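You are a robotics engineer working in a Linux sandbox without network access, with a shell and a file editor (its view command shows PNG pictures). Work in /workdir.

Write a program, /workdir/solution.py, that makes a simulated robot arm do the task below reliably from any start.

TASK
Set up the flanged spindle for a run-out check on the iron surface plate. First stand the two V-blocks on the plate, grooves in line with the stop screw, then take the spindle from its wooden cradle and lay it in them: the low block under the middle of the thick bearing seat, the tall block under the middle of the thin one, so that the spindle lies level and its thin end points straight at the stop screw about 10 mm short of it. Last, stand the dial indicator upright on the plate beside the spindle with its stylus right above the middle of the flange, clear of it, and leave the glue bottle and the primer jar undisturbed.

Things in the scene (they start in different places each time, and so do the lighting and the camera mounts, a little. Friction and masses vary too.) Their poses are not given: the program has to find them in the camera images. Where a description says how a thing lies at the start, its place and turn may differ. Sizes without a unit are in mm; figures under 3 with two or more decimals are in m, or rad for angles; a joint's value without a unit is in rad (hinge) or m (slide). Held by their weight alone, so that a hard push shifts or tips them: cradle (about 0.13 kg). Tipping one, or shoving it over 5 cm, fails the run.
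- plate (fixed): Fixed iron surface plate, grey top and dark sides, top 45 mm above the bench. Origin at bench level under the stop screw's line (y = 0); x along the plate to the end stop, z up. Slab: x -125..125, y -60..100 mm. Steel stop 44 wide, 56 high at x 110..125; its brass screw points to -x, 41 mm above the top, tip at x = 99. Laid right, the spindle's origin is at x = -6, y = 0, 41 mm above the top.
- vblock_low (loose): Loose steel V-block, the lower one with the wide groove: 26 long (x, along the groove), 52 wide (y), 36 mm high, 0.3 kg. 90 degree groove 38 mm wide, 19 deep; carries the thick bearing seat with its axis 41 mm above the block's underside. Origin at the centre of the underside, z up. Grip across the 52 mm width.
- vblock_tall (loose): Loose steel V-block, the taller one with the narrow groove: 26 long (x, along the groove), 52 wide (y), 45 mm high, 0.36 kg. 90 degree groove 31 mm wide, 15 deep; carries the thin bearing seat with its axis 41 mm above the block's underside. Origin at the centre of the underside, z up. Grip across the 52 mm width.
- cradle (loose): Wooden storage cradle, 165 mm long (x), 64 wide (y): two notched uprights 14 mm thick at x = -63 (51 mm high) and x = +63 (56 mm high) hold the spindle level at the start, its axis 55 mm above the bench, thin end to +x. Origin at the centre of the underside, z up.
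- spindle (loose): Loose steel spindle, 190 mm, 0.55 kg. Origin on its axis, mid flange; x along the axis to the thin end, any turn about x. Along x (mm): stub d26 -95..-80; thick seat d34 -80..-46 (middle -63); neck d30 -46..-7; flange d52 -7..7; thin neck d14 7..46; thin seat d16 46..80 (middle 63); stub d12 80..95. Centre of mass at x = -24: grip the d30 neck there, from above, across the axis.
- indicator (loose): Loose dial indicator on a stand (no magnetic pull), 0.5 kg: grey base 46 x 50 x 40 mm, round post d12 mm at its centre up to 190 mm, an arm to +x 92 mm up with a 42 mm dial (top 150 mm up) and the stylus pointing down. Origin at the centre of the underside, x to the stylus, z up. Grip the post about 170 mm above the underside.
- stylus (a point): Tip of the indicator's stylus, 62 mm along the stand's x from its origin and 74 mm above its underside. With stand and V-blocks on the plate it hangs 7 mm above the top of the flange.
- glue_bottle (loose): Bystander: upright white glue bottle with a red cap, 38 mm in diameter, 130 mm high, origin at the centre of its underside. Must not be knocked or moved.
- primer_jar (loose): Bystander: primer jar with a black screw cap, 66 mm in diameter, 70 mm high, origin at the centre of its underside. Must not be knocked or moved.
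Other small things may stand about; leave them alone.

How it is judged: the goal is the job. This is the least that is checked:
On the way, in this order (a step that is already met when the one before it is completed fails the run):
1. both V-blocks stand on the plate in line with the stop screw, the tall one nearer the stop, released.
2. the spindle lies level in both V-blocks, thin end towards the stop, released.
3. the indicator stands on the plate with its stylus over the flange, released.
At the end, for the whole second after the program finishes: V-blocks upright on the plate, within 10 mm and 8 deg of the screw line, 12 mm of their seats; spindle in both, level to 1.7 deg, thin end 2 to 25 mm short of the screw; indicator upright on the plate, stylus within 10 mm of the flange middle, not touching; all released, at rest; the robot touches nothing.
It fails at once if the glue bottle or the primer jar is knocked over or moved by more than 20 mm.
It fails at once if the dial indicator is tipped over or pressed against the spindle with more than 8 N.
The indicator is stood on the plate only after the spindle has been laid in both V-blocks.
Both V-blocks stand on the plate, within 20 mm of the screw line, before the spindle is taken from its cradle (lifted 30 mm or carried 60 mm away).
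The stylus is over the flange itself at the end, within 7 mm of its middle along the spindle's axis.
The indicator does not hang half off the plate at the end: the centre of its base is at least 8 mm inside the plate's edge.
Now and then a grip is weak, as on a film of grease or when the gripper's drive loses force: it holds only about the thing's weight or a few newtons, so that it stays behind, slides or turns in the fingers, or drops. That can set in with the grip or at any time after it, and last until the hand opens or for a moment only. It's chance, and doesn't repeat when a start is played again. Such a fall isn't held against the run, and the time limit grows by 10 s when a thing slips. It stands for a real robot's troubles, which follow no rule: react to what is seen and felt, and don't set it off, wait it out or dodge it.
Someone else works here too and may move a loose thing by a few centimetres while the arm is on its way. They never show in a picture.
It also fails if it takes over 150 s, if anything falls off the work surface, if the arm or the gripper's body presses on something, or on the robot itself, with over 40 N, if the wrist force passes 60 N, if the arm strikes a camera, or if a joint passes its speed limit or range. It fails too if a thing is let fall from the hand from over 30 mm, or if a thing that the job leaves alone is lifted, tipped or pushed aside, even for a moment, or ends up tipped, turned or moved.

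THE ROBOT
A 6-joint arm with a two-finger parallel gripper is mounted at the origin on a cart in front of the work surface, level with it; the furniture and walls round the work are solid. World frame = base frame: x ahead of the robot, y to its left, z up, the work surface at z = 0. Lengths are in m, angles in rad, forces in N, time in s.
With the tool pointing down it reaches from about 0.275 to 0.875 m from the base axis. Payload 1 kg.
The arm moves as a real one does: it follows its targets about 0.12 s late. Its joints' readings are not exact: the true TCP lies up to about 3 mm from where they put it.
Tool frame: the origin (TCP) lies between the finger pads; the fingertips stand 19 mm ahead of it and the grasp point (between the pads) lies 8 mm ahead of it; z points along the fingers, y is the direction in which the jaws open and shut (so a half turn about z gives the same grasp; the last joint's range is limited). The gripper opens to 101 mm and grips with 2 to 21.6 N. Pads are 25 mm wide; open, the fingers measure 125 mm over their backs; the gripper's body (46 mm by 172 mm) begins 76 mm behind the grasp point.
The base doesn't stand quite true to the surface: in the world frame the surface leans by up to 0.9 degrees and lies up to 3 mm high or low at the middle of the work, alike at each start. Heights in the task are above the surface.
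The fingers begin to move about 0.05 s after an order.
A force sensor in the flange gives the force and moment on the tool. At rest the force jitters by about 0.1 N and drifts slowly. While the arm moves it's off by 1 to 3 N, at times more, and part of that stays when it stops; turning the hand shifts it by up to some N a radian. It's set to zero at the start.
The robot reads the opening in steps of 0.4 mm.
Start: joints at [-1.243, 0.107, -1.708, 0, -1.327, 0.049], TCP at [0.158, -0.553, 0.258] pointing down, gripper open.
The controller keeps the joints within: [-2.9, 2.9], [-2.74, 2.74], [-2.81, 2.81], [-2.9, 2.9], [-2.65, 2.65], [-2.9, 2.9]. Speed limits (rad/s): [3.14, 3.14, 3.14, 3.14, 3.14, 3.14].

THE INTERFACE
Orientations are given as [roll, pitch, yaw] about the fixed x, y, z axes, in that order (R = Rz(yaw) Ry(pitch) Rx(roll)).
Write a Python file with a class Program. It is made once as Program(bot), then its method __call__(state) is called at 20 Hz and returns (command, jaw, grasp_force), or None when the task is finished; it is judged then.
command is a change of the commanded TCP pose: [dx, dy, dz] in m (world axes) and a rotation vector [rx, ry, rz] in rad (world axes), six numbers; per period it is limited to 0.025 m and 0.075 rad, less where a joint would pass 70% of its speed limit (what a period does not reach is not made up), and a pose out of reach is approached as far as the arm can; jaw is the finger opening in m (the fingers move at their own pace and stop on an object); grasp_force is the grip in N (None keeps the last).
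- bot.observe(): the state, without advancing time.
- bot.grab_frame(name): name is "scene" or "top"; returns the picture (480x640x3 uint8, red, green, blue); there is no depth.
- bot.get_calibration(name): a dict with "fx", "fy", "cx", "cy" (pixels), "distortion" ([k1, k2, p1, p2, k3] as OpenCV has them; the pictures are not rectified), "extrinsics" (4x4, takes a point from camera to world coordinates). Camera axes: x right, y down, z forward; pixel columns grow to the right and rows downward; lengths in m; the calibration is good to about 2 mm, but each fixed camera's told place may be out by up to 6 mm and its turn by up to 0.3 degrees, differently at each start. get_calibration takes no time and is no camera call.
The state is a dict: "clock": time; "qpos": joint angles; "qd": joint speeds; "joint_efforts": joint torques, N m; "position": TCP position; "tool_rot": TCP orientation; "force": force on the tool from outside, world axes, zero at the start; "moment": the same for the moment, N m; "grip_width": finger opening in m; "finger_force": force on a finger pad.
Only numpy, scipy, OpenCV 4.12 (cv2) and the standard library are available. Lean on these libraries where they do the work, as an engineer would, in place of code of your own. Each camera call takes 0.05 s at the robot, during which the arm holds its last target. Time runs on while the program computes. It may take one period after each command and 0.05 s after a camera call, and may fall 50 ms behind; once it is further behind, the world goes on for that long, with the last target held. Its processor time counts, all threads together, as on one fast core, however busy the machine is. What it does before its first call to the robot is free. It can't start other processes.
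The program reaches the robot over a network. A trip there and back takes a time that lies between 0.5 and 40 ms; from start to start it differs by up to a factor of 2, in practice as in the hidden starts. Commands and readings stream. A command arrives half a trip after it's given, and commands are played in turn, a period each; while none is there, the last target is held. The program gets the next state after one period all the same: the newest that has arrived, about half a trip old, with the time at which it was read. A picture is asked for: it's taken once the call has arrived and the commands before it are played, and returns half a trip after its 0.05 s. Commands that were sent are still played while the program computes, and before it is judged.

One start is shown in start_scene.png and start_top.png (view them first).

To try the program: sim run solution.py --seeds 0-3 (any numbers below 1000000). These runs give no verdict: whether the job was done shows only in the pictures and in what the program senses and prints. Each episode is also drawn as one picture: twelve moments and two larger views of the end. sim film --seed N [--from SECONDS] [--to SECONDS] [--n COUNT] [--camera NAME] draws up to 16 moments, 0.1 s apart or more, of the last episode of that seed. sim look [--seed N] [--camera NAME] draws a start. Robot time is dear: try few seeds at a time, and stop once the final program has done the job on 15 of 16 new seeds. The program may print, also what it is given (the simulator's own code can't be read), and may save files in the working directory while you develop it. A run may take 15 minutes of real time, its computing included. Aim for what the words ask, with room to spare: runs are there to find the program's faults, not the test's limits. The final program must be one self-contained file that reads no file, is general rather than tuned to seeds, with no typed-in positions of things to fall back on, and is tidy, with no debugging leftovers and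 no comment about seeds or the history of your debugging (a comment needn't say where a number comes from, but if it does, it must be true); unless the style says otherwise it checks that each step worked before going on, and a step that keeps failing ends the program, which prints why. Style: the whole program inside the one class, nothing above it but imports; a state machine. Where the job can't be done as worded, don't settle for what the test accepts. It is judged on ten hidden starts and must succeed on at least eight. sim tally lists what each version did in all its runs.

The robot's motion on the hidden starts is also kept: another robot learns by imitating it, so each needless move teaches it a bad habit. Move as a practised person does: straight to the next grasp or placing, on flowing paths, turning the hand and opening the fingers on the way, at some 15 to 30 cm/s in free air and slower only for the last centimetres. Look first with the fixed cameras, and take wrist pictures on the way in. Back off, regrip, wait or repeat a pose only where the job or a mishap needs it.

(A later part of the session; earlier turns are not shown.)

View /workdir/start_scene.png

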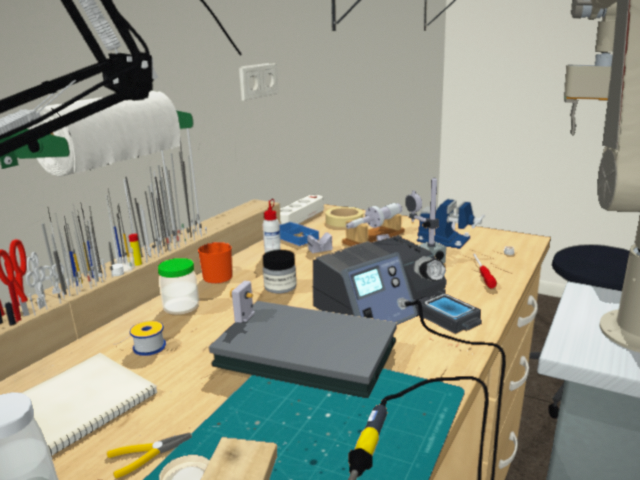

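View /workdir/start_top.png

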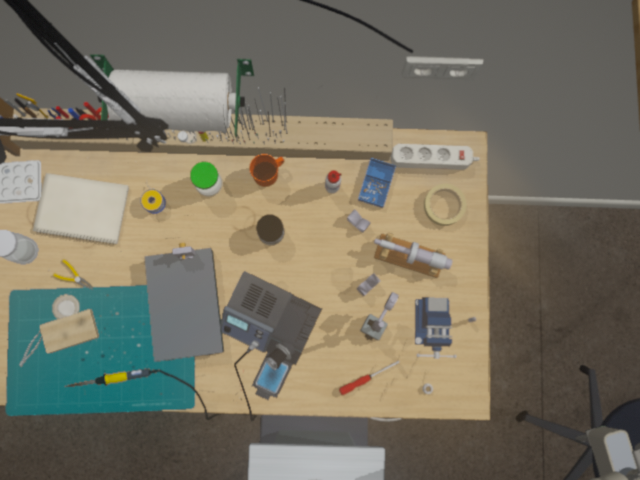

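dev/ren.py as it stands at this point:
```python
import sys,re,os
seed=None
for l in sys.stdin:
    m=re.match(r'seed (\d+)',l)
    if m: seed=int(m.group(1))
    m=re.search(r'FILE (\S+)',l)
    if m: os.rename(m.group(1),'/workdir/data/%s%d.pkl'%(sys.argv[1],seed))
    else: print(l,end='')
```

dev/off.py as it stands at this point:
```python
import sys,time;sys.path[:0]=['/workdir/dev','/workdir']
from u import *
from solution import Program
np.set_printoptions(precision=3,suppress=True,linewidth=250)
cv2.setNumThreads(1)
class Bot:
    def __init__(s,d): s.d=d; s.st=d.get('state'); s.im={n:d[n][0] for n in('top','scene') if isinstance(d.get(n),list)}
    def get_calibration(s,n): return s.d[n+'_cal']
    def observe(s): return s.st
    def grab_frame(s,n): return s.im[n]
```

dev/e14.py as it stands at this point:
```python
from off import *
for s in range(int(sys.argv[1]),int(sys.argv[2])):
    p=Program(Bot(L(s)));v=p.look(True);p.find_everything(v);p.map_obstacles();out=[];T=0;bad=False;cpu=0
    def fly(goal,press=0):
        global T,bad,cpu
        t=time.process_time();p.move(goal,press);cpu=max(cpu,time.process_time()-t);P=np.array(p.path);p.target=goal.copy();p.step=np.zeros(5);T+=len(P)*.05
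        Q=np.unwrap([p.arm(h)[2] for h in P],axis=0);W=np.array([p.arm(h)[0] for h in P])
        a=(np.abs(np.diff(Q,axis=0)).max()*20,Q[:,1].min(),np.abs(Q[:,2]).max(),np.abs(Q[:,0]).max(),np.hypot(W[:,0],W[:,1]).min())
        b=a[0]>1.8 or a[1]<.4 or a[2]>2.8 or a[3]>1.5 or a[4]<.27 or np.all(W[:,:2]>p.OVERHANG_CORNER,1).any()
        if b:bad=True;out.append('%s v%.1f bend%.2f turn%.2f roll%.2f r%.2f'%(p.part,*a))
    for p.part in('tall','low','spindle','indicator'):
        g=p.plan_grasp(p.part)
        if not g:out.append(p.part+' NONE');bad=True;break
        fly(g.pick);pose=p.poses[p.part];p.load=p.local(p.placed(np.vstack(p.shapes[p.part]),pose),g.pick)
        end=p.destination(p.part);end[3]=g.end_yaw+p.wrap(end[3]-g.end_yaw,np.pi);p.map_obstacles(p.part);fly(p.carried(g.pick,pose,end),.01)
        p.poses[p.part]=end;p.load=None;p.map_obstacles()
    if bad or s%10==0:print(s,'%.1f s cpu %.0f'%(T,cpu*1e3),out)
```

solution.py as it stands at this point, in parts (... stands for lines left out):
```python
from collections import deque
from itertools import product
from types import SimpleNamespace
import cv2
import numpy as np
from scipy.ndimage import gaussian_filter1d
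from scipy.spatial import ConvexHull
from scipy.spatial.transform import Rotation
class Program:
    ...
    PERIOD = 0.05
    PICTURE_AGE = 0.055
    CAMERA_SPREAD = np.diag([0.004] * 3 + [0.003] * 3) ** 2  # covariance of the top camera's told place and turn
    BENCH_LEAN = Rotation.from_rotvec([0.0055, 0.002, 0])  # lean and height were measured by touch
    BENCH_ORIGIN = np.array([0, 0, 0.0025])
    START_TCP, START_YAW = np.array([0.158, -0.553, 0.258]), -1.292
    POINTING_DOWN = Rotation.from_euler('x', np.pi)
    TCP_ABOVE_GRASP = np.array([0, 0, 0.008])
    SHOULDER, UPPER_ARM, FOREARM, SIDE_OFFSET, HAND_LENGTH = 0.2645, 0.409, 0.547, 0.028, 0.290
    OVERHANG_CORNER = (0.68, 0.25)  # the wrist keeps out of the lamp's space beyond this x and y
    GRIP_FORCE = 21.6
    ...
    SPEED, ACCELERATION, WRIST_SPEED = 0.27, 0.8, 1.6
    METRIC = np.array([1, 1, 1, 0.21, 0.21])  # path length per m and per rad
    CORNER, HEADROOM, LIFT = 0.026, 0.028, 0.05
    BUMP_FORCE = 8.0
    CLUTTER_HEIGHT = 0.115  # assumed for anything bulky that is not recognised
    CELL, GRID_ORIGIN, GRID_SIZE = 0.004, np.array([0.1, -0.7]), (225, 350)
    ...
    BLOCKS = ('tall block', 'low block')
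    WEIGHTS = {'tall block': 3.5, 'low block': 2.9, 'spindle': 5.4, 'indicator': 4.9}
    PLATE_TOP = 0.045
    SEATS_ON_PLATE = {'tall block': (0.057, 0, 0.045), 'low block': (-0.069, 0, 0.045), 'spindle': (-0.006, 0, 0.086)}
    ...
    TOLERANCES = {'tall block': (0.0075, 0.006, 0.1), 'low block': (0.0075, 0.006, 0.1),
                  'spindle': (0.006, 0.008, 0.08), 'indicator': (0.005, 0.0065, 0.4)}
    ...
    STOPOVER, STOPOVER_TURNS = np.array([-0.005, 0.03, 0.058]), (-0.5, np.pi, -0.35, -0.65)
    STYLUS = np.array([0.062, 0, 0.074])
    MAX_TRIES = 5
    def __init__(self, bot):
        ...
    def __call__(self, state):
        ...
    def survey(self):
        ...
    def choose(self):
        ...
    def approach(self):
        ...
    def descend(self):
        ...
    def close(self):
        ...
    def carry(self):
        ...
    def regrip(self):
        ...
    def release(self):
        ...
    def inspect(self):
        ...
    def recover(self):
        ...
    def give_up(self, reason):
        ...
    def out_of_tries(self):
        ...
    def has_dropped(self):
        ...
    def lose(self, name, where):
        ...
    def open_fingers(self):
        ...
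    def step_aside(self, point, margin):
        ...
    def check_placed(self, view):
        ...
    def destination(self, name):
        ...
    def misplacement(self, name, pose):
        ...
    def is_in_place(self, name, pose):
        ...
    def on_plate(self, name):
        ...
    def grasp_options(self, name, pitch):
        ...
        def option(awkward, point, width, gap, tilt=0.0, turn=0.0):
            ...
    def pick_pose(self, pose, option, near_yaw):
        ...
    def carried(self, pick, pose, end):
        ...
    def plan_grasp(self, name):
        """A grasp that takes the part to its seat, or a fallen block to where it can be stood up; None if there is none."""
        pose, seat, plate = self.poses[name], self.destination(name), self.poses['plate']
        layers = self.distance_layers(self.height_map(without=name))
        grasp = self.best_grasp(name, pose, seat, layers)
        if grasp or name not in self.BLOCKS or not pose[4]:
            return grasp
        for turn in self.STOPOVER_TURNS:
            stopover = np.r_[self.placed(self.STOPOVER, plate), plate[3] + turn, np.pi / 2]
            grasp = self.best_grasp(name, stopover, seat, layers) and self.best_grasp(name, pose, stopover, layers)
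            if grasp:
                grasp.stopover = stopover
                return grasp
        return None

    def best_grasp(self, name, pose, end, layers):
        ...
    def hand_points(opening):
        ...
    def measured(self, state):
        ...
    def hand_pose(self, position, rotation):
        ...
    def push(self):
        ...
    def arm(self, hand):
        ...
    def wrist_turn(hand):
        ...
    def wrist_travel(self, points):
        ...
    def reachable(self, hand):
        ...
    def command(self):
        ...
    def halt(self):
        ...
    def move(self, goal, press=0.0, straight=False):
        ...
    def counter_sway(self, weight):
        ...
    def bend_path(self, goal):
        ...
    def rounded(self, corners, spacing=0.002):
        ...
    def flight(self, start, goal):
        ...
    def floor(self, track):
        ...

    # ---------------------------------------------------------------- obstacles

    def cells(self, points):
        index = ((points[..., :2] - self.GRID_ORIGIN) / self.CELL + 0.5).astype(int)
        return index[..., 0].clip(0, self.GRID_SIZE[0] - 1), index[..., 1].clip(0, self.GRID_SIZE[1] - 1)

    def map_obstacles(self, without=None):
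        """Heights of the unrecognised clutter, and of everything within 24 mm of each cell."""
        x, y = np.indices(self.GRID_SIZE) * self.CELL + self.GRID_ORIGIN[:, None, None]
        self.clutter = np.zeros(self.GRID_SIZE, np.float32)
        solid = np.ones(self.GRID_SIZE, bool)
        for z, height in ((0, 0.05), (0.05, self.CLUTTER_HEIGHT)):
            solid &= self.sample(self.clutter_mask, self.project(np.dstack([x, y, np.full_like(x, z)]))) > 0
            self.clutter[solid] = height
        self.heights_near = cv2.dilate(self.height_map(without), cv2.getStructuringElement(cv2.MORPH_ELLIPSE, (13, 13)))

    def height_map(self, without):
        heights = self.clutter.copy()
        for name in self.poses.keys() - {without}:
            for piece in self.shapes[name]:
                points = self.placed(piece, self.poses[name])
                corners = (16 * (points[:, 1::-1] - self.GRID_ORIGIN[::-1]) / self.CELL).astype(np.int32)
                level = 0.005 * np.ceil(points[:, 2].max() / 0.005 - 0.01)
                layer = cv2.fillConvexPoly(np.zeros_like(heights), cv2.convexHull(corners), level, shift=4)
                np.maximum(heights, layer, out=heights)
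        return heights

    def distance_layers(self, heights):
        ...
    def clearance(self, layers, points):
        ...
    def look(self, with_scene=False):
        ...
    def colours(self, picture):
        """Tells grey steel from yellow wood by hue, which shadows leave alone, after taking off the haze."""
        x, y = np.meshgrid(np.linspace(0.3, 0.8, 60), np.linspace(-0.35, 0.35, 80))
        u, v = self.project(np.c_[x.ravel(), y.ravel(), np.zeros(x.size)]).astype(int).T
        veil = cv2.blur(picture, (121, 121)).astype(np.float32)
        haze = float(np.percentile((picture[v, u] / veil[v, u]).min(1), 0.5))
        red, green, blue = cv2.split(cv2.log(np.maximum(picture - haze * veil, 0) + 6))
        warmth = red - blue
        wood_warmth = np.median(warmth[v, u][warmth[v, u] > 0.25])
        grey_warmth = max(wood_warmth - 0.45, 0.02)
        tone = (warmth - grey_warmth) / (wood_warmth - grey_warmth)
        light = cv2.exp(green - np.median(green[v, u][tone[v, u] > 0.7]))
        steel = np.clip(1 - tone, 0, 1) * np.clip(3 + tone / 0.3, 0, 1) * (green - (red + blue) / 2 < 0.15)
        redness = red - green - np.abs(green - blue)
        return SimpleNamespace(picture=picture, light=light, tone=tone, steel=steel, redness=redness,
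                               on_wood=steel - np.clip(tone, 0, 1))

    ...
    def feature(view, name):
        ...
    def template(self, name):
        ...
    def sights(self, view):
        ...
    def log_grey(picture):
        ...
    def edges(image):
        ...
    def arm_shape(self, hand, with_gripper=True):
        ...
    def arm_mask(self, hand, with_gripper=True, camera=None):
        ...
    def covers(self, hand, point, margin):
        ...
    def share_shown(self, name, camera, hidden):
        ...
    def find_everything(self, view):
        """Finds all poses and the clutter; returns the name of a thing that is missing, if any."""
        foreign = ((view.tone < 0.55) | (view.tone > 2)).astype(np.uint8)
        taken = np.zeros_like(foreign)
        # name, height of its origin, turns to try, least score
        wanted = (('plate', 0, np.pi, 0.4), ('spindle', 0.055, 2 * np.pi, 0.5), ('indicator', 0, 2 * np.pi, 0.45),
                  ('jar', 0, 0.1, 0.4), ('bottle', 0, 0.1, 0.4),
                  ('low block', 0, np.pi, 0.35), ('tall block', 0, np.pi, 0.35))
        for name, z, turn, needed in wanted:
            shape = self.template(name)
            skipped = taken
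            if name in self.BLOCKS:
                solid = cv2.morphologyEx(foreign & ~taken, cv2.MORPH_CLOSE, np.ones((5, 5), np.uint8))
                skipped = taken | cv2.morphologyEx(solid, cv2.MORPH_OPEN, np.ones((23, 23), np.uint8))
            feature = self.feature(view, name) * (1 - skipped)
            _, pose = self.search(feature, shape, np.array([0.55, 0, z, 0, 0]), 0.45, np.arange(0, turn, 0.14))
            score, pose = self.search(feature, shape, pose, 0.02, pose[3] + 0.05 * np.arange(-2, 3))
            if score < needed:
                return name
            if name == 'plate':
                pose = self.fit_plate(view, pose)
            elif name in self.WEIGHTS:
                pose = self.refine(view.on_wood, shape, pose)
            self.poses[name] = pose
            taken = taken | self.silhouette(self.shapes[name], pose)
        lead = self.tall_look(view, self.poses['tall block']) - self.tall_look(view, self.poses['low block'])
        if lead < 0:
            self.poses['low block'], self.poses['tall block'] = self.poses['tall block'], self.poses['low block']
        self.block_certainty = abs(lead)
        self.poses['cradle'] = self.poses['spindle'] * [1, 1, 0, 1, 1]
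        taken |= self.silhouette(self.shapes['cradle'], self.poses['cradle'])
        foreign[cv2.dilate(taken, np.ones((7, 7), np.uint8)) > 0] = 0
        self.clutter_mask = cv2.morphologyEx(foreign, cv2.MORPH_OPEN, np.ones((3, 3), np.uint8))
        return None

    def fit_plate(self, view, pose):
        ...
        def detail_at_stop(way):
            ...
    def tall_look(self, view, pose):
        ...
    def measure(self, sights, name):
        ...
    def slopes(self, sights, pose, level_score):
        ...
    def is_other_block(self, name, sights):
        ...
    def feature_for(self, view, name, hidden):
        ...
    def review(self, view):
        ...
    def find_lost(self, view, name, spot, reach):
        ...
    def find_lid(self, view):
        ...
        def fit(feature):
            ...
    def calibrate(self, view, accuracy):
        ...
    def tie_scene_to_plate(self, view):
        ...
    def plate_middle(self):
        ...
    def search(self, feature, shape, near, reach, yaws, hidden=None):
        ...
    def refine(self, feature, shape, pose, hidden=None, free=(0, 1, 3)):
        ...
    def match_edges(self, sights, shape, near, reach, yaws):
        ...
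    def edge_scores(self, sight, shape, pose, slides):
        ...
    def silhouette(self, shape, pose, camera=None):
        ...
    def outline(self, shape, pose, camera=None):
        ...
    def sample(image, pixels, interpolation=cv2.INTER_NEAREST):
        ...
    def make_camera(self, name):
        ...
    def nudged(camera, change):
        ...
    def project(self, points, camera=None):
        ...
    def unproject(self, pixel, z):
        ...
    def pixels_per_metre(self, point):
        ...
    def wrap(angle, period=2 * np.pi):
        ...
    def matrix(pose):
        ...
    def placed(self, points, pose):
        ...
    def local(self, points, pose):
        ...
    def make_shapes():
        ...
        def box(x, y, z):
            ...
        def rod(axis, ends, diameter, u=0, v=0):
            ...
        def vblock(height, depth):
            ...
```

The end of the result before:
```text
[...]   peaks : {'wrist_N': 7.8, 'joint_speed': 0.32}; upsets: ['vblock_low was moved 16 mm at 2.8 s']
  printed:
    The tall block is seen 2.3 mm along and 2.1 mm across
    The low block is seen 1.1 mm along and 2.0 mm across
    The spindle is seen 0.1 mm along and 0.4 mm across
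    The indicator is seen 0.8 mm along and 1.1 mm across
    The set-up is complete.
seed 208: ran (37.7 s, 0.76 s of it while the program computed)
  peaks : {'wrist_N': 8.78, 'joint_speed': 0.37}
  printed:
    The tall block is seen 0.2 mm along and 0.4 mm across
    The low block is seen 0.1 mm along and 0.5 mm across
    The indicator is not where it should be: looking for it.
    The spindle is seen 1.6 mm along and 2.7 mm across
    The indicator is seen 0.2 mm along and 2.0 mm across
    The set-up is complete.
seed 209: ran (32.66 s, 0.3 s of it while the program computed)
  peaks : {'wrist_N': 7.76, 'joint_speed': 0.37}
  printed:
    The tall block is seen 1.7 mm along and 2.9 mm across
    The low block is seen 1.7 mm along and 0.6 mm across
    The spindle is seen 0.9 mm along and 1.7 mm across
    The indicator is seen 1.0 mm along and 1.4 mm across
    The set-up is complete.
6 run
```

```bash
cd /workdir && sim film --seed 208 --from 23 --to 32 --n 16 --camera top
```

View /workdir/pics/part_5_208.png

```text
picture: /workdir/pics/part_5_208.png
```

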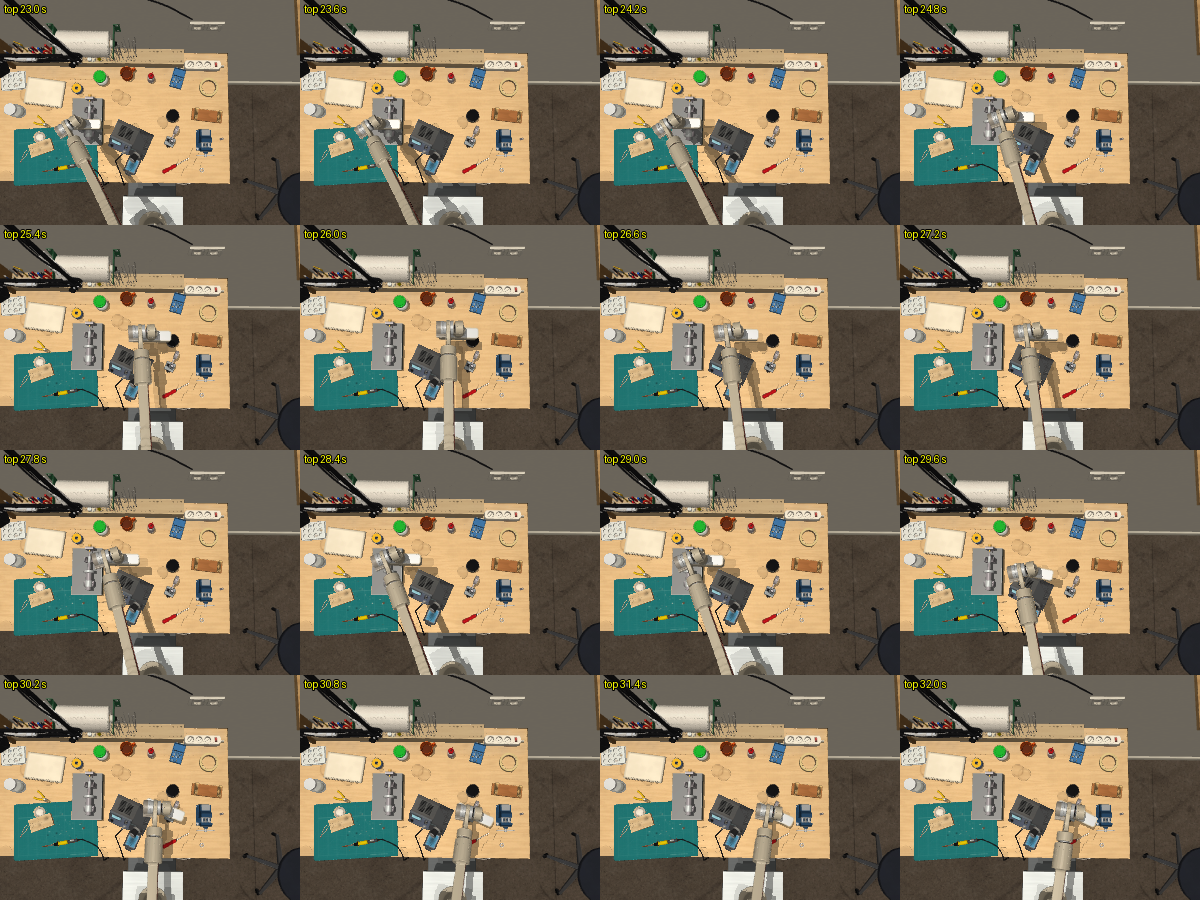

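```bash
cd /workdir && cat dev/grab.py; sim run dev/grab.py --seeds 208 | python3 dev/ren.py s | grep -v drawn; cd dev; cat > e19.py <<'E'
from off import *
ims=[]
for s in sys.argv[1:]:
    p=Program(Bot(L(s)));v=p.look(True);print(p.find_everything(v));print(p.poses)
    o=cv2.resize(v.picture[140:380,240:520],None,fx=3,fy=3,interpolation=cv2.INTER_CUBIC)
    for n,q in p.poses.items():
        pts,_=p.outline(p.shapes[n],q)
        for u in (p.project(p.placed(pts,q))-[240,140]+.5)*3: cv2.circle(o,tuple(u.astype(int)),1,(255,0,0) if n=='indicator' else (0,0,255),-1)
    f=cv2.resize(((v.on_wood[140:380,240:520]+1)*127).clip(0,255).astype(np.uint8),None,fx=3,fy=3)
    ims.append(np.hstack([o,np.dstack([f]*3)]))
cv2.imwrite('/workdir/pics/a.png',np.vstack(ims)[...,::-1])
E
python3 e19.py 208
```

View /workdir/pics/a.png

```text
import numpy as np, pickle, time, os
class Program:
    def __init__(self, bot):
        d={'state':bot.observe()}
        for n in ('top','scene'):
            d[n+'_cal']=bot.get_calibration(n)
            d[n]=[bot.grab_frame(n) for i in range(2)]
        f='/workdir/data/g_%d.pkl'%time.time_ns()
        pickle.dump(d,open(f,'wb'))
        print('FILE',f)
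    def __call__(self,s):
        return None
seed 208: ran (1.54 s)
  peaks (forces smoothed over 0.04 s; joint_speed as a share of its limit): {'wrist_N': 0.37, 'joint_speed': 0.0}
  printed:
1 run
None
{'plate': array([0.542, 0.334, 0.   , 0.008, 0.   ]), 'spindle': array([ 0.584, -0.291,  0.055,  1.464,  0.   ]), 'indicator': array([ 0.578, -0.102,  0.   ,  3.135,  0.   ]), 'jar': array([ 0.575, -0.101,  0.   , -0.1  ,  0.   ]), 'bottle': array([0.777, 0.016, 0.   , 0.   , 0.   ]), 'low block': array([ 0.627, -0.031,  0.   ,  1.478,  0.   ]), 'tall block': array([0.593, 0.126, 0.   , 1.848, 0.   ]), 'cradle': array([ 0.584, -0.291,  0.   ,  1.464,  0.   ])}
```

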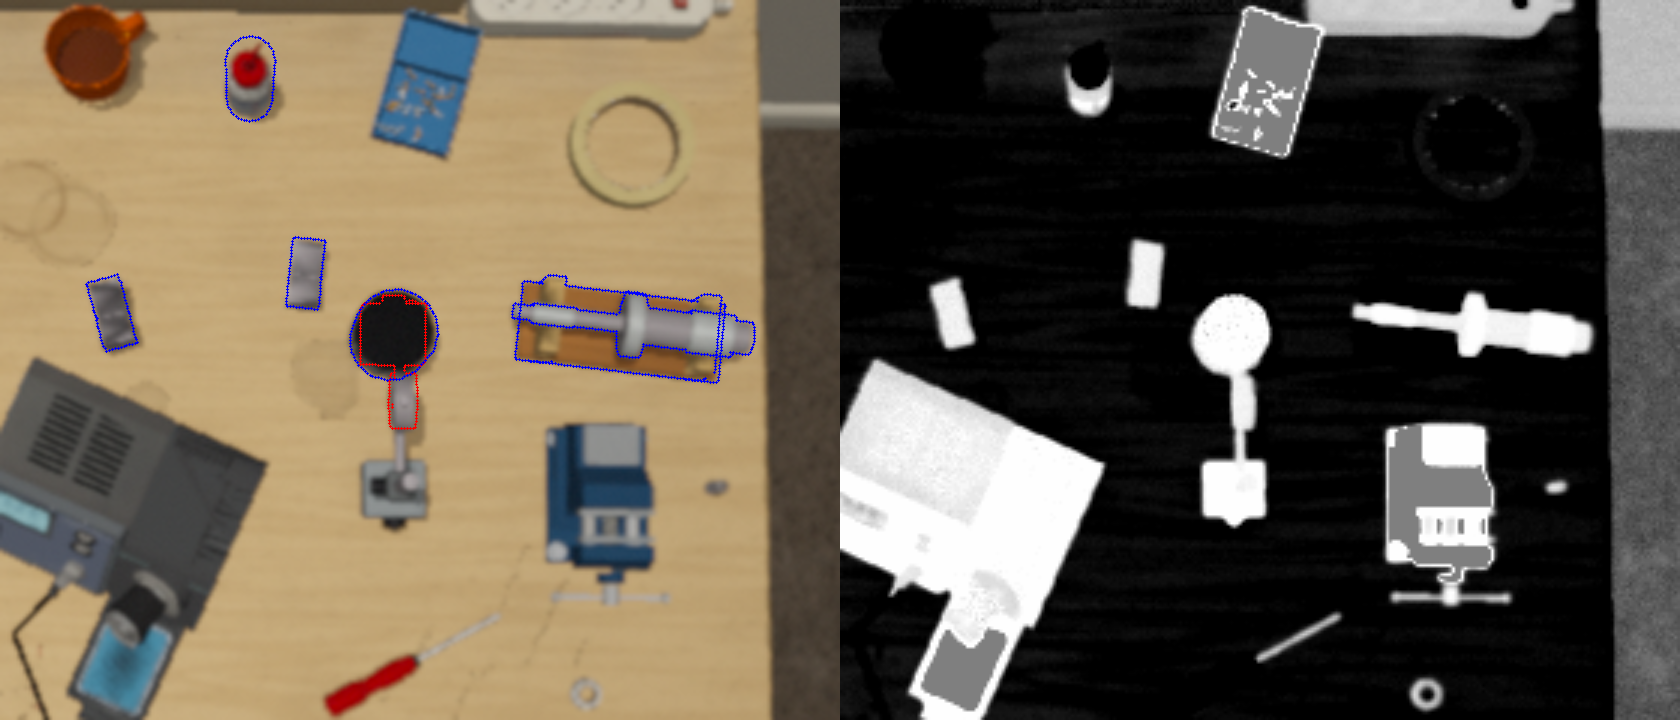

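```bash
cd /workdir && cp solution.py dev/v_final2.py && python3 - <<'E'
s=open('solution.py').read()
def rep(a,b):
    global s
    assert s.count(a)==1,a
    s=s.replace(a,b)
rep("""        wanted = (('plate', 0, np.pi, 0.4), ('spindle', 0.055, 2 * np.pi, 0.5), ('indicator', 0, 2 * np.pi, 0.45),
                  ('jar', 0, 0.1, 0.4), ('bottle', 0, 0.1, 0.4),
""","""        wanted = (('plate', 0, np.pi, 0.4), ('jar', 0, 0.1, 0.4), ('bottle', 0, 0.1, 0.4),
                  ('spindle', 0.055, 2 * np.pi, 0.5), ('indicator', 0, 2 * np.pi, 0.45),
""")
rep("""            score, pose = self.search(feature, shape, pose, 0.02, pose[3] + 0.05""","""            if name == 'indicator':  # so tall that its outline depends on where it stands
                _, pose = self.search(feature, shape, pose, 0.12, np.arange(0, turn, 0.14))
            score, pose = self.search(feature, shape, pose, 0.02, pose[3] + 0.05""")
open('solution.py','w').write(s)
E
sim run dev/grab.py --seeds 300-339 | python3 dev/ren.py s | grep -c ran; cd dev; cat > e20.py <<'E'
from off import *
from types import SimpleNamespace as NS
import v_final2
for s in list(range(60))+[208]+list(range(300,340)):
    p=Program(Bot(L(s)));v=p.look(True);t=time.process_time();m=p.find_everything(v);t=time.process_time()-t
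    q=v_final2.Program(Bot(L(s)));q.find_everything(v);out=[]
    if m:print(s,'MISSING',m);continue
    for n in p.poses:
        if np.linalg.norm(p.poses[n][:2]-q.poses[n][:2])>.002:out.append('differs:'+n)
    for n in ('spindle','indicator',*p.BLOCKS,'jar','bottle'):
        f,_=p.feature_for(v,n,np.zeros((480,640),np.uint8));sc=p.search(f,p.template(n),p.poses[n],.004,p.poses[n][3:4])[0]
        if sc<(.6 if n in p.WEIGHTS else .45):out.append('%s %.2f'%(n,sc))
    m0=p.project(p.plate_middle(),p.scene);c0=p.scene.centre.copy();p.tie_scene_to_plate(v);tie=p.plate_pixel-m0
    if np.abs(tie/[9.5,6]).max()>1:out.append('tie %s'%tie.round(1))
    if abs(p.wrap(p.poses['plate'][3]))>.45:out.append('plate yaw')
    if p.block_certainty<.3:out.append('cert %.2f'%p.block_certainty)
    p.map_obstacles()
    for n in p.WEIGHTS:
        if not p.plan_grasp(n):out.append('NONE '+n)
    if out or s%20==0:print(s,'%.2f s'%t,out)
E
python3 e20.py
```

```text
40
0 0.30 s ['NONE spindle']
5 0.26 s ['NONE spindle']
6 0.26 s ['NONE spindle']
7 0.27 s ['NONE spindle']
8 0.26 s ['NONE spindle']
10 0.26 s ['NONE spindle']
13 0.28 s ['NONE spindle']
14 0.28 s ['NONE spindle']
15 0.29 s ['NONE spindle']
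16 0.26 s ['NONE spindle']
17 0.30 s ['NONE spindle']
19 0.28 s ['NONE spindle']
20 0.28 s ['NONE spindle']
21 0.27 s ['NONE spindle']
23 0.27 s ['cert 0.19']
24 0.28 s ['tall block 0.54']
25 0.27 s ['NONE spindle']
26 0.27 s ['NONE spindle']
29 0.28 s ['NONE spindle']
35 0.27 s ['NONE spindle']
36 0.27 s ['NONE spindle']
40 0.29 s ['tie [-10.1   2.2]']
41 0.28 s ['tall block 0.56', 'NONE spindle']
42 0.27 s ['NONE spindle']
48 0.26 s ['NONE spindle']
52 0.27 s ['cert 0.20']
55 0.28 s ['NONE spindle']
208 0.27 s ['differs:indicator']
300 0.26 s []
302 0.26 s ['tall block 0.51', 'low block 0.60']
303 0.28 s ['NONE spindle']
304 0.27 s ['tie [-1.2 -6.7]', 'NONE spindle']
307 0.26 s ['cert 0.07']
311 0.26 s ['NONE spindle']
313 0.26 s ['tie [ 7.9 -6.1]']
314 0.26 s ['NONE spindle']
315 0.27 s ['NONE spindle']
317 0.25 s ['NONE spindle']
318 0.25 s ['NONE low block']
319 0.26 s ['NONE spindle']
320 0.28 s []
321 0.25 s ['NONE spindle']
323 0.26 s ['tall block 0.55', 'NONE spindle']
324 0.26 s ['NONE spindle']
326 0.25 s ['NONE spindle']
330 0.27 s ['NONE spindle']
335 0.26 s ['cert 0.10']
339 0.25 s ['NONE spindle']
```

```bash
cd /workdir/dev && sed -i "s/for p.part in('tall','low',/for p.part in('tall block','low block',/" e14.py && python3 e14.py 300 340; cat > e21.py <<'E'
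from off import *
ims=[]
for s in sys.argv[1:]:
    p=Program(Bot(L(s)));v=p.look(True);p.find_everything(v)
    o=cv2.resize(v.picture[140:350,220:500],None,fx=2,fy=2,interpolation=cv2.INTER_CUBIC)
    for n,q in p.poses.items():
        pts,_=p.outline(p.shapes[n],q)
        for u in (p.project(p.placed(pts[::2],q))-[220,140]+.5)*2: cv2.circle(o,tuple(u.astype(int)),0,(255,0,0) if n=='tall block' else (0,0,255),-1)
    cv2.putText(o,s,(5,25),0,.8,(0,0,255),2);cr=[]
    for cam,im in((p.top,v.picture),(p.scene,v.scene)):
      for n in p.BLOCKS:
        c=p.project(p.poses[n][:3]+[0,0,.02],cam).astype(int);cr.append(cv2.resize(im[c[1]-20:c[1]+20,c[0]-20:c[0]+20],(280,280),interpolation=cv2.INTER_CUBIC))
    print(s,[round(float(p.tall_look(v,p.poses[n])),2) for n in p.BLOCKS])
    ims.append(np.vstack([o,np.hstack(cr[:2]),np.hstack(cr[2:])]))
cv2.imwrite('/workdir/pics/a.png',np.hstack(ims)[...,::-1])
E
python3 e21.py 318 307 335
```

View /workdir/pics/a.png

```text
300 29.3 s cpu 5 []
310 28.7 s cpu 5 []
317 27.7 s cpu 5 ['tall block v0.9 bend1.28 turn0.71 roll0.18 r0.74']
318 7.4 s cpu 4 ['low block NONE']
320 25.9 s cpu 5 []
330 29.7 s cpu 5 []
318 [1.75, 0.61]
307 [0.94, 0.88]
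335 [0.69, 0.59]
```

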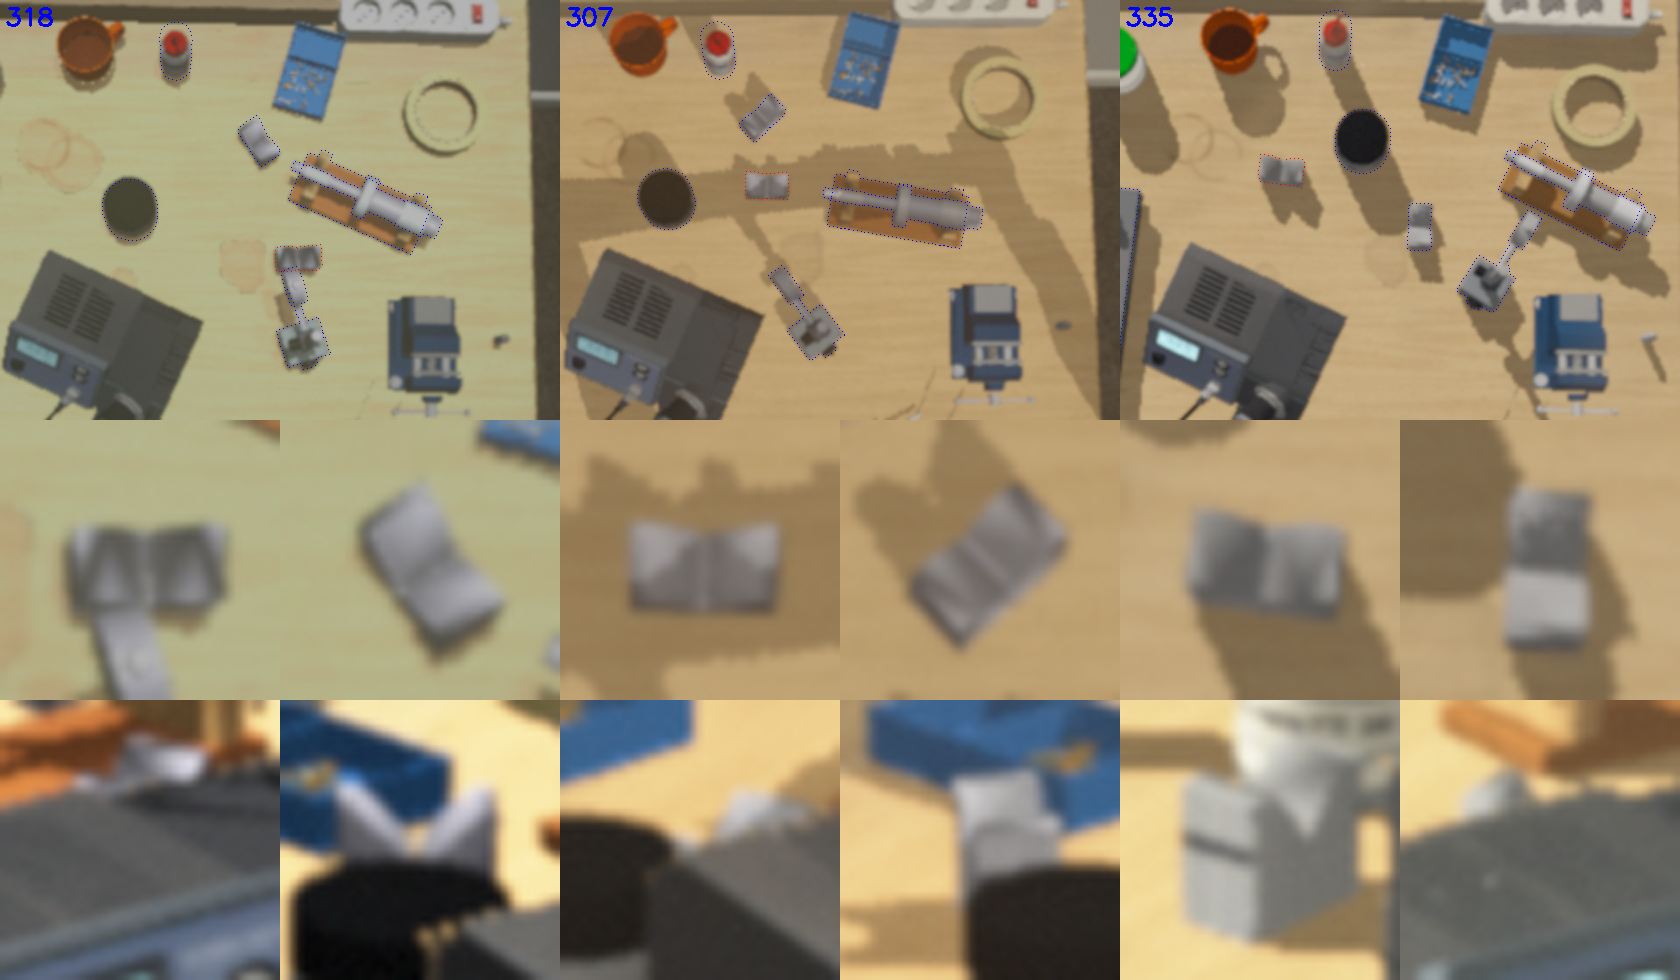

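```bash
cd /workdir/dev && cat > e22.py <<'E'
from off import *
p=Program(Bot(L(318)));v=p.look(True);p.find_everything(v);p.map_obstacles();n='low block';p.poses['tall block']=p.destination('tall block');pose=p.poses[n]
print(pose,p.local(p.poses['spindle'][:3],pose),p.local(p.placed(np.array([.095,0,0]),p.poses['spindle']),pose))
layers=p.distance_layers(p.height_map(n));cl=p.clutter.copy();p.clutter[:]=0;l2=p.distance_layers(p.height_map(n))
for o in p.grasp_options(n,0):
    if o.gap>.02:continue
    pk=p.pick_pose(pose,o,0);b=p.placed(p.hand_points(o.width+o.gap),pk)
    print('w %.3f tilt %5.2f z %.3f'%(o.width,o.tilt,o.point[2]),'fingers %.1f body %.1f | no clutter %.1f %.1f'%tuple(1e3*p.clearance(l,x) for l in(layers,l2) for x in(b[:36],b[36:])),[bool(p.reachable(p.pick_pose(pose,o,h))) for h in(0,-np.pi,np.pi)])
E
python3 e22.py
```

```text
[ 0.691 -0.065  0.     2.163  0.   ] [-0.064  0.131  0.055] [-0.012  0.052  0.055]
w 0.052 tilt  0.00 z 0.025 fingers 0.0 body 22.4 | no clutter 0.0 36.0 [True, False, True]
w 0.052 tilt  0.00 z 0.031 fingers 0.0 body 22.4 | no clutter 0.0 39.2 [True, False, True]
w 0.052 tilt -0.25 z 0.025 fingers 0.0 body 4.0 | no clutter 0.0 27.9 [True, False, True]
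w 0.052 tilt  0.25 z 0.025 fingers 0.0 body 35.2 | no clutter 0.0 35.2 [True, False, True]
w 0.052 tilt -0.25 z 0.031 fingers 0.0 body 4.0 | no clutter 0.0 33.9 [True, False, True]
w 0.052 tilt  0.25 z 0.031 fingers 0.0 body 35.2 | no clutter 0.0 35.2 [True, False, True]
w 0.052 tilt -0.45 z 0.025 fingers 4.0 body 0.0 | no clutter 4.0 19.3 [True, False, True]
w 0.052 tilt  0.45 z 0.025 fingers 0.0 body 34.4 | no clutter 0.0 34.4 [True, False, True]
w 0.052 tilt -0.45 z 0.031 fingers 4.0 body 0.0 | no clutter 4.0 25.1 [True, False, True]
w 0.052 tilt  0.45 z 0.031 fingers 0.0 body 34.4 | no clutter 0.0 34.4 [True, False, True]
w 0.052 tilt -0.62 z 0.025 fingers 4.0 body 0.0 | no clutter 4.0 14.1 [False, False, False]
w 0.052 tilt  0.62 z 0.025 fingers 0.0 body 36.8 | no clutter 0.0 36.8 [True, False, True]
w 0.052 tilt -0.62 z 0.031 fingers 4.0 body 0.0 | no clutter 4.0 19.9 [False, False, False]
w 0.052 tilt  0.62 z 0.031 fingers 0.0 body 36.8 | no clutter 0.0 36.8 [True, False, True]
w 0.026 tilt  0.00 z 0.020 fingers 17.6 body 0.0 | no clutter 34.4 40.2 [True, True, False]
w 0.026 tilt -0.25 z 0.020 fingers 11.2 body 0.0 | no clutter 31.3 55.1 [True, True, False]
w 0.026 tilt  0.25 z 0.020 fingers 16.8 body 0.0 | no clutter 25.6 23.6 [True, True, False]
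w 0.026 tilt -0.45 z 0.020 fingers 8.8 body 0.0 | no clutter 29.3 38.9 [True, True, False]
w 0.026 tilt  0.45 z 0.020 fingers 16.8 body 0.0 | no clutter 16.8 13.4 [True, True, False]
w 0.026 tilt -0.62 z 0.020 fingers 11.2 body 0.0 | no clutter 30.0 14.7 [False, False, False]
w 0.026 tilt  0.62 z 0.020 fingers 12.0 body 3.5 | no clutter 12.0 3.5 [True, True, False]
```

```bash
cd /workdir && python3 - <<'E'
s=open('solution.py').read()
def rep(a,b):
    global s
    assert s.count(a)==1,a
    s=s.replace(a,b)
rep("""        layers = self.distance_layers(self.height_map(without=name))
        grasp = self.best_grasp(name, pose, seat, layers)
""","""        layers = self.distance_layers(self.height_map(name, self.clutter))
        grasp = self.best_grasp(name, pose, seat, layers)
        if not grasp:
            layers = self.distance_layers(self.height_map(name, self.carved_clutter()))
            grasp = self.best_grasp(name, pose, seat, layers)
""")
rep("""        x, y = np.indices(self.GRID_SIZE) * self.CELL + self.GRID_ORIGIN[:, None, None]
        self.clutter = np""","""        self.clutter = np""")
rep("self.project(np.dstack([x, y, np.full_like(x, z)]))) > 0","self.project(self.grid_at(z))) > 0")
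rep("""        self.heights_near = cv2.dilate(self.height_map(without), cv2.getStructuringElement(cv2.MORPH_ELLIPSE, (13, 13)))

    def height_map(self, without):
        heights = self.clutter.copy()
""","""        disc = cv2.getStructuringElement(cv2.MORPH_ELLIPSE, (13, 13))
        self.heights_near = cv2.dilate(self.height_map(without, self.clutter), disc)

    def carved_clutter(self, height=0.08):
        \"\"\"The clutter's heights, cut down wherever the scene camera sees bare wood through the space above it.\"\"\"
        red, _, blue = cv2.split(np.log(self.first_view.scene + np.float32(10)))
        grey = np.median((red - blue)[self.silhouette(self.shapes['plate'][:1], self.poses['plate'], self.scene) > 0])
        wood = cv2.erode((red - blue > grey + 0.2).astype(np.uint8), np.ones((3, 3)))
        seen_through = self.sample(wood, self.project(self.grid_at(height), self.scene)) > 0
        return np.where(seen_through, np.minimum(self.clutter, height), self.clutter)

    def height_map(self, without, clutter):
        heights = clutter.copy()
""")
rep("""    def map_obstacles(self""","""    def grid_at(self, z):
        x, y = np.indices(self.GRID_SIZE) * self.CELL + self.GRID_ORIGIN[:, None, None]
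        return np.dstack([x, y, np.full_like(x, z)])

    def map_obstacles(self""")
open('solution.py','w').write(s)
E
cd dev; cat > e23.py <<'E'
from off import *
ims=[]
for s in sys.argv[1:]:
    p=Program(Bot(L(s)));v=p.look(True);p.find_everything(v);p.first_view=v;p.tie_scene_to_plate(v);p.map_obstacles()
    c=p.carved_clutter();im=np.dstack([c,p.clutter,p.clutter])[40:190,60:330][::-1,::-1]*2000
    ims.append(cv2.resize(im.clip(0,255).astype(np.uint8),None,fx=2,fy=2,interpolation=cv2.INTER_NEAREST))
    if s=='318':print(p.plan_grasp('low block'))
    if s=='317':
        g=p.plan_grasp('tall block');p.target=g.pick;pose=p.poses['tall block'];end=p.destination('tall block');end[3]=g.end_yaw+p.wrap(end[3]-g.end_yaw,np.pi)
        p.load=p.local(p.placed(np.vstack(p.shapes['tall block']),pose),g.pick);p.map_obstacles('tall block');p.move(p.carried(g.pick,pose,end));print(np.array([p.arm(h)[0] for h in p.path])[::4])
cv2.imwrite('/workdir/pics/a.png',np.vstack([np.hstack(ims[i:i+3]) for i in range(0,len(ims),3)])[...,::-1])
E
python3 e23.py 318 317 307 335 0 1 2 3 4
```

View /workdir/pics/a.png

```text
None
[[0.752 0.136 0.31 ]
 [0.752 0.136 0.322]
 [0.752 0.137 0.352]
 [0.746 0.152 0.396]
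 [0.735 0.185 0.411]
 [0.723 0.217 0.417]
 [0.709 0.249 0.423]
 [0.694 0.279 0.429]
 [0.677 0.309 0.42 ]
 [0.67  0.322 0.383]
 [0.669 0.323 0.362]]
```

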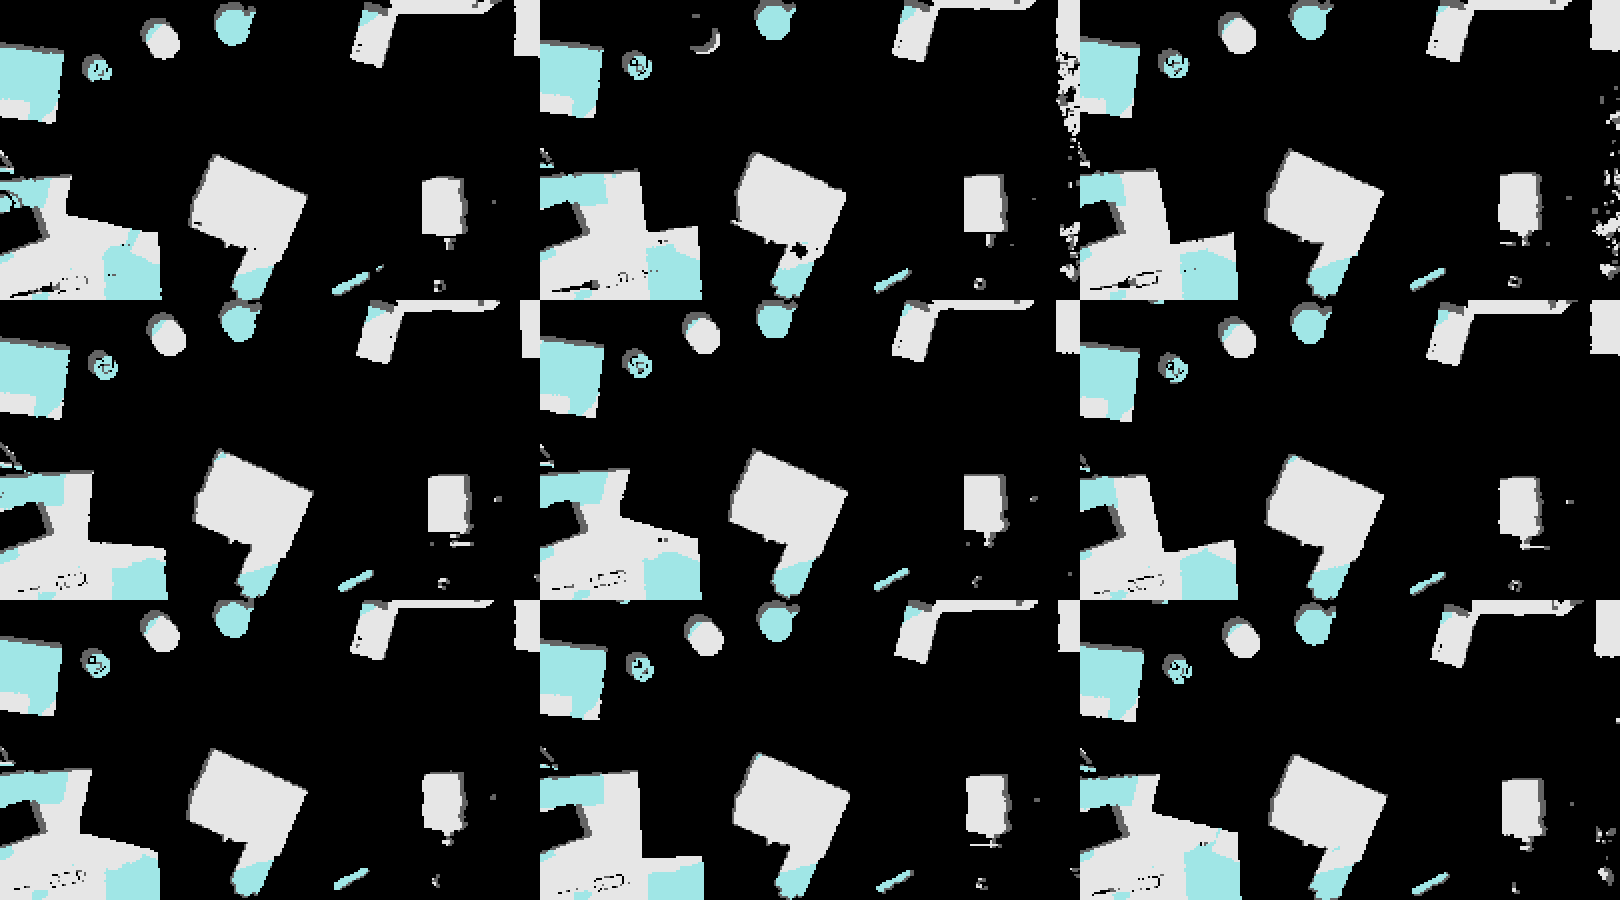

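```bash
cd /workdir && python3 - <<'E'
s=open('solution.py').read()
def rep(a,b):
    global s
    assert s.count(a)==1,a
    s=s.replace(a,b)
rep("""        layers = self.distance_layers(self.height_map(name, self.clutter))
        grasp = self.best_grasp(name, pose, seat, layers)
        if not grasp:
            layers = self.distance_layers(self.height_map(name, self.carved_clutter()))
            grasp = self.best_grasp(name, pose, seat, layers)
""","""        layers = self.distance_layers(self.height_map(without=name))
        grasp = self.best_grasp(name, pose, seat, layers)
""")
a=s.index("    def carved_clutter");b=s.index("        for name in self.poses.keys() - {without}")
s=s[:a]+"    def height_map(self, without):\n        heights = self.clutter.copy()\n"+s[b:]
rep("self.height_map(without, self.clutter)","self.height_map(without)")
a=s.index("    def grid_at");b=s.index("    def map_obstacles");s=s[:a]+s[b:]
rep("        self.clutter = np.zeros(self.GRID","        x, y = np.indices(self.GRID_SIZE) * self.CELL + self.GRID_ORIGIN[:, None, None]\n        self.clutter = np.zeros(self.GRID")
rep("self.project(self.grid_at(z))) > 0","self.project(np.dstack([x, y, np.full_like(x, z)]))) > 0")
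rep("""        steel = np.clip(1 - tone, 0, 1) * np.clip(3 + tone / 0.3, 0, 1) * (green - (red + blue) / 2 < 0.15)
        redness = red - green - np.abs(green - blue)
        return SimpleNamespace(picture=picture, light=light, tone=tone, steel=steel, redness=redness,
""","""        greenness, redness = green - (red + blue) / 2, red - green - np.abs(green - blue)
        steel = np.clip(1 - tone, 0, 1) * np.clip(3 + tone / 0.3, 0, 1) * (greenness < 0.15)
        foreign = (tone < 0.55) | (tone > 2) | (greenness > np.median(greenness[v, u]) + 0.3)
        return SimpleNamespace(picture=picture, light=light, tone=tone, steel=steel, redness=redness, foreign=foreign,
""")
rep("        foreign = ((view.tone < 0.55) | (view.tone > 2)).astype(np.uint8)\n","        foreign = view.foreign.astype(np.uint8)\n")
open('solution.py','w').write(s)
E
diff dev/v_final2.py solution.py; cd dev; cat > e24.py <<'E'
from off import *
M=[];S=list(range(60))+list(range(300,340))
for s in S:
    p=Program(Bot(L(s)));v=p.look(True);p.find_everything(v);p.map_obstacles();M.append(p.clutter.copy())
M=np.array(M);T=M>.1;usual=cv2.erode((T.mean(0)>.7).astype(np.uint8),np.ones((5,5)));usual[:50]=0;usual[185:]=0;usual[:,:70]=0;usual[:,290:]=0
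rare=(T.mean(0)<.03);rare[:50]=0;rare[175:]=0;rare[:,:80]=0;rare[:,240:]=0
n,lab=cv2.connectedComponents(usual)
for k in range(1,n):
    c=T[:,lab==k].mean(1);print((np.argwhere(lab==k).mean(0)*.004+p.GRID_ORIGIN).round(2),(lab==k).sum(),'worst',[(S[i],round(c[i],2)) for i in np.argsort(c)[:4]])
x=(M>0)[:,rare].sum(1);print('extra',[(S[i],x[i]) for i in np.argsort(-x)[:5]])
E
python3 e24.py; python3 e20.py | grep -v "\['NONE spindle'\]"
```

```text
613c613,614
<         self.heights_near = cv2.dilate(self.height_map(without), cv2.getStructuringElement(cv2.MORPH_ELLIPSE, (13, 13)))
---
>         disc = cv2.getStructuringElement(cv2.MORPH_ELLIPSE, (13, 13))
>         self.heights_near = cv2.dilate(self.height_map(without), disc)
661,663c662,665
<         steel = np.clip(1 - tone, 0, 1) * np.clip(3 + tone / 0.3, 0, 1) * (green - (red + blue) / 2 < 0.15)
<         redness = red - green - np.abs(green - blue)
<         return SimpleNamespace(picture=picture, light=light, tone=tone, steel=steel, redness=redness,
---
>         greenness, redness = green - (red + blue) / 2, red - green - np.abs(green - blue)
>         steel = np.clip(1 - tone, 0, 1) * np.clip(3 + tone / 0.3, 0, 1) * (greenness < 0.15)
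>         foreign = (tone < 0.55) | (tone > 2) | (greenness > np.median(greenness[v, u]) + 0.3)
>         return SimpleNamespace(picture=picture, light=light, tone=tone, steel=steel, redness=redness, foreign=foreign,
727c729
<         foreign = ((view.tone < 0.55) | (view.tone > 2)).astype(np.uint8)
---
>         foreign = view.foreign.astype(np.uint8)
730,731c732,733
<         wanted = (('plate', 0, np.pi, 0.4), ('spindle', 0.055, 2 * np.pi, 0.5), ('indicator', 0, 2 * np.pi, 0.45),
<                   ('jar', 0, 0.1, 0.4), ('bottle', 0, 0.1, 0.4),
---
>         wanted = (('plate', 0, np.pi, 0.4), ('jar', 0, 0.1, 0.4), ('bottle', 0, 0.1, 0.4),
>                   ('spindle', 0.055, 2 * np.pi, 0.5), ('indicator', 0, 2 * np.pi, 0.45),
740a743,744
>             if name == 'indicator':  # so tall that its outline depends on where it stands
>                 _, pose = self.search(feature, shape, pose, 0.12, np.arange(0, turn, 0.14))
[0.43 0.12] 1511 worst [(329, np.float64(0.96)), (308, np.float64(0.96)), (317, np.float64(0.97)), (56, np.float64(0.98))]
[0.33 0.39] 577 worst [(34, np.float64(0.61)), (53, np.float64(0.64)), (29, np.float64(0.73)), (326, np.float64(0.74))]
[ 0.45 -0.27] 277 worst [(59, np.float64(0.82)), (46, np.float64(0.9)), (310, np.float64(0.96)), (328, np.float64(0.97))]
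[ 0.79 -0.13] 196 worst [(20, np.float64(0.97)), (52, np.float64(0.97)), (309, np.float64(0.97)), (53, np.float64(0.97))]
[0.78 0.29] 95 worst [(0, np.float64(1.0)), (1, np.float64(1.0)), (2, np.float64(1.0)), (3, np.float64(1.0))]
[0.81 0.15] 78 worst [(41, np.float64(0.31)), (21, np.float64(0.88)), (300, np.float64(0.95)), (0, np.float64(1.0))]
extra [(309, np.int64(229)), (32, np.int64(147)), (335, np.int64(139)), (301, np.int64(138)), (311, np.int64(135))]
23 0.23 s ['cert 0.19']
24 0.28 s ['tall block 0.54']
40 0.25 s ['tie [-10.1   2.2]']
41 0.25 s ['tall block 0.56', 'NONE spindle']
52 0.26 s ['cert 0.20']
208 0.23 s ['differs:indicator']
300 0.23 s []
302 0.24 s ['tall block 0.51', 'low block 0.60']
304 0.23 s ['tie [-1.2 -6.7]', 'NONE spindle']
307 0.22 s ['cert 0.07']
313 0.22 s ['tie [ 7.9 -6.1]']
318 0.22 s ['NONE low block']
320 0.23 s []
323 0.21 s ['tall block 0.55', 'NONE spindle']
335 0.22 s ['cert 0.10']
```

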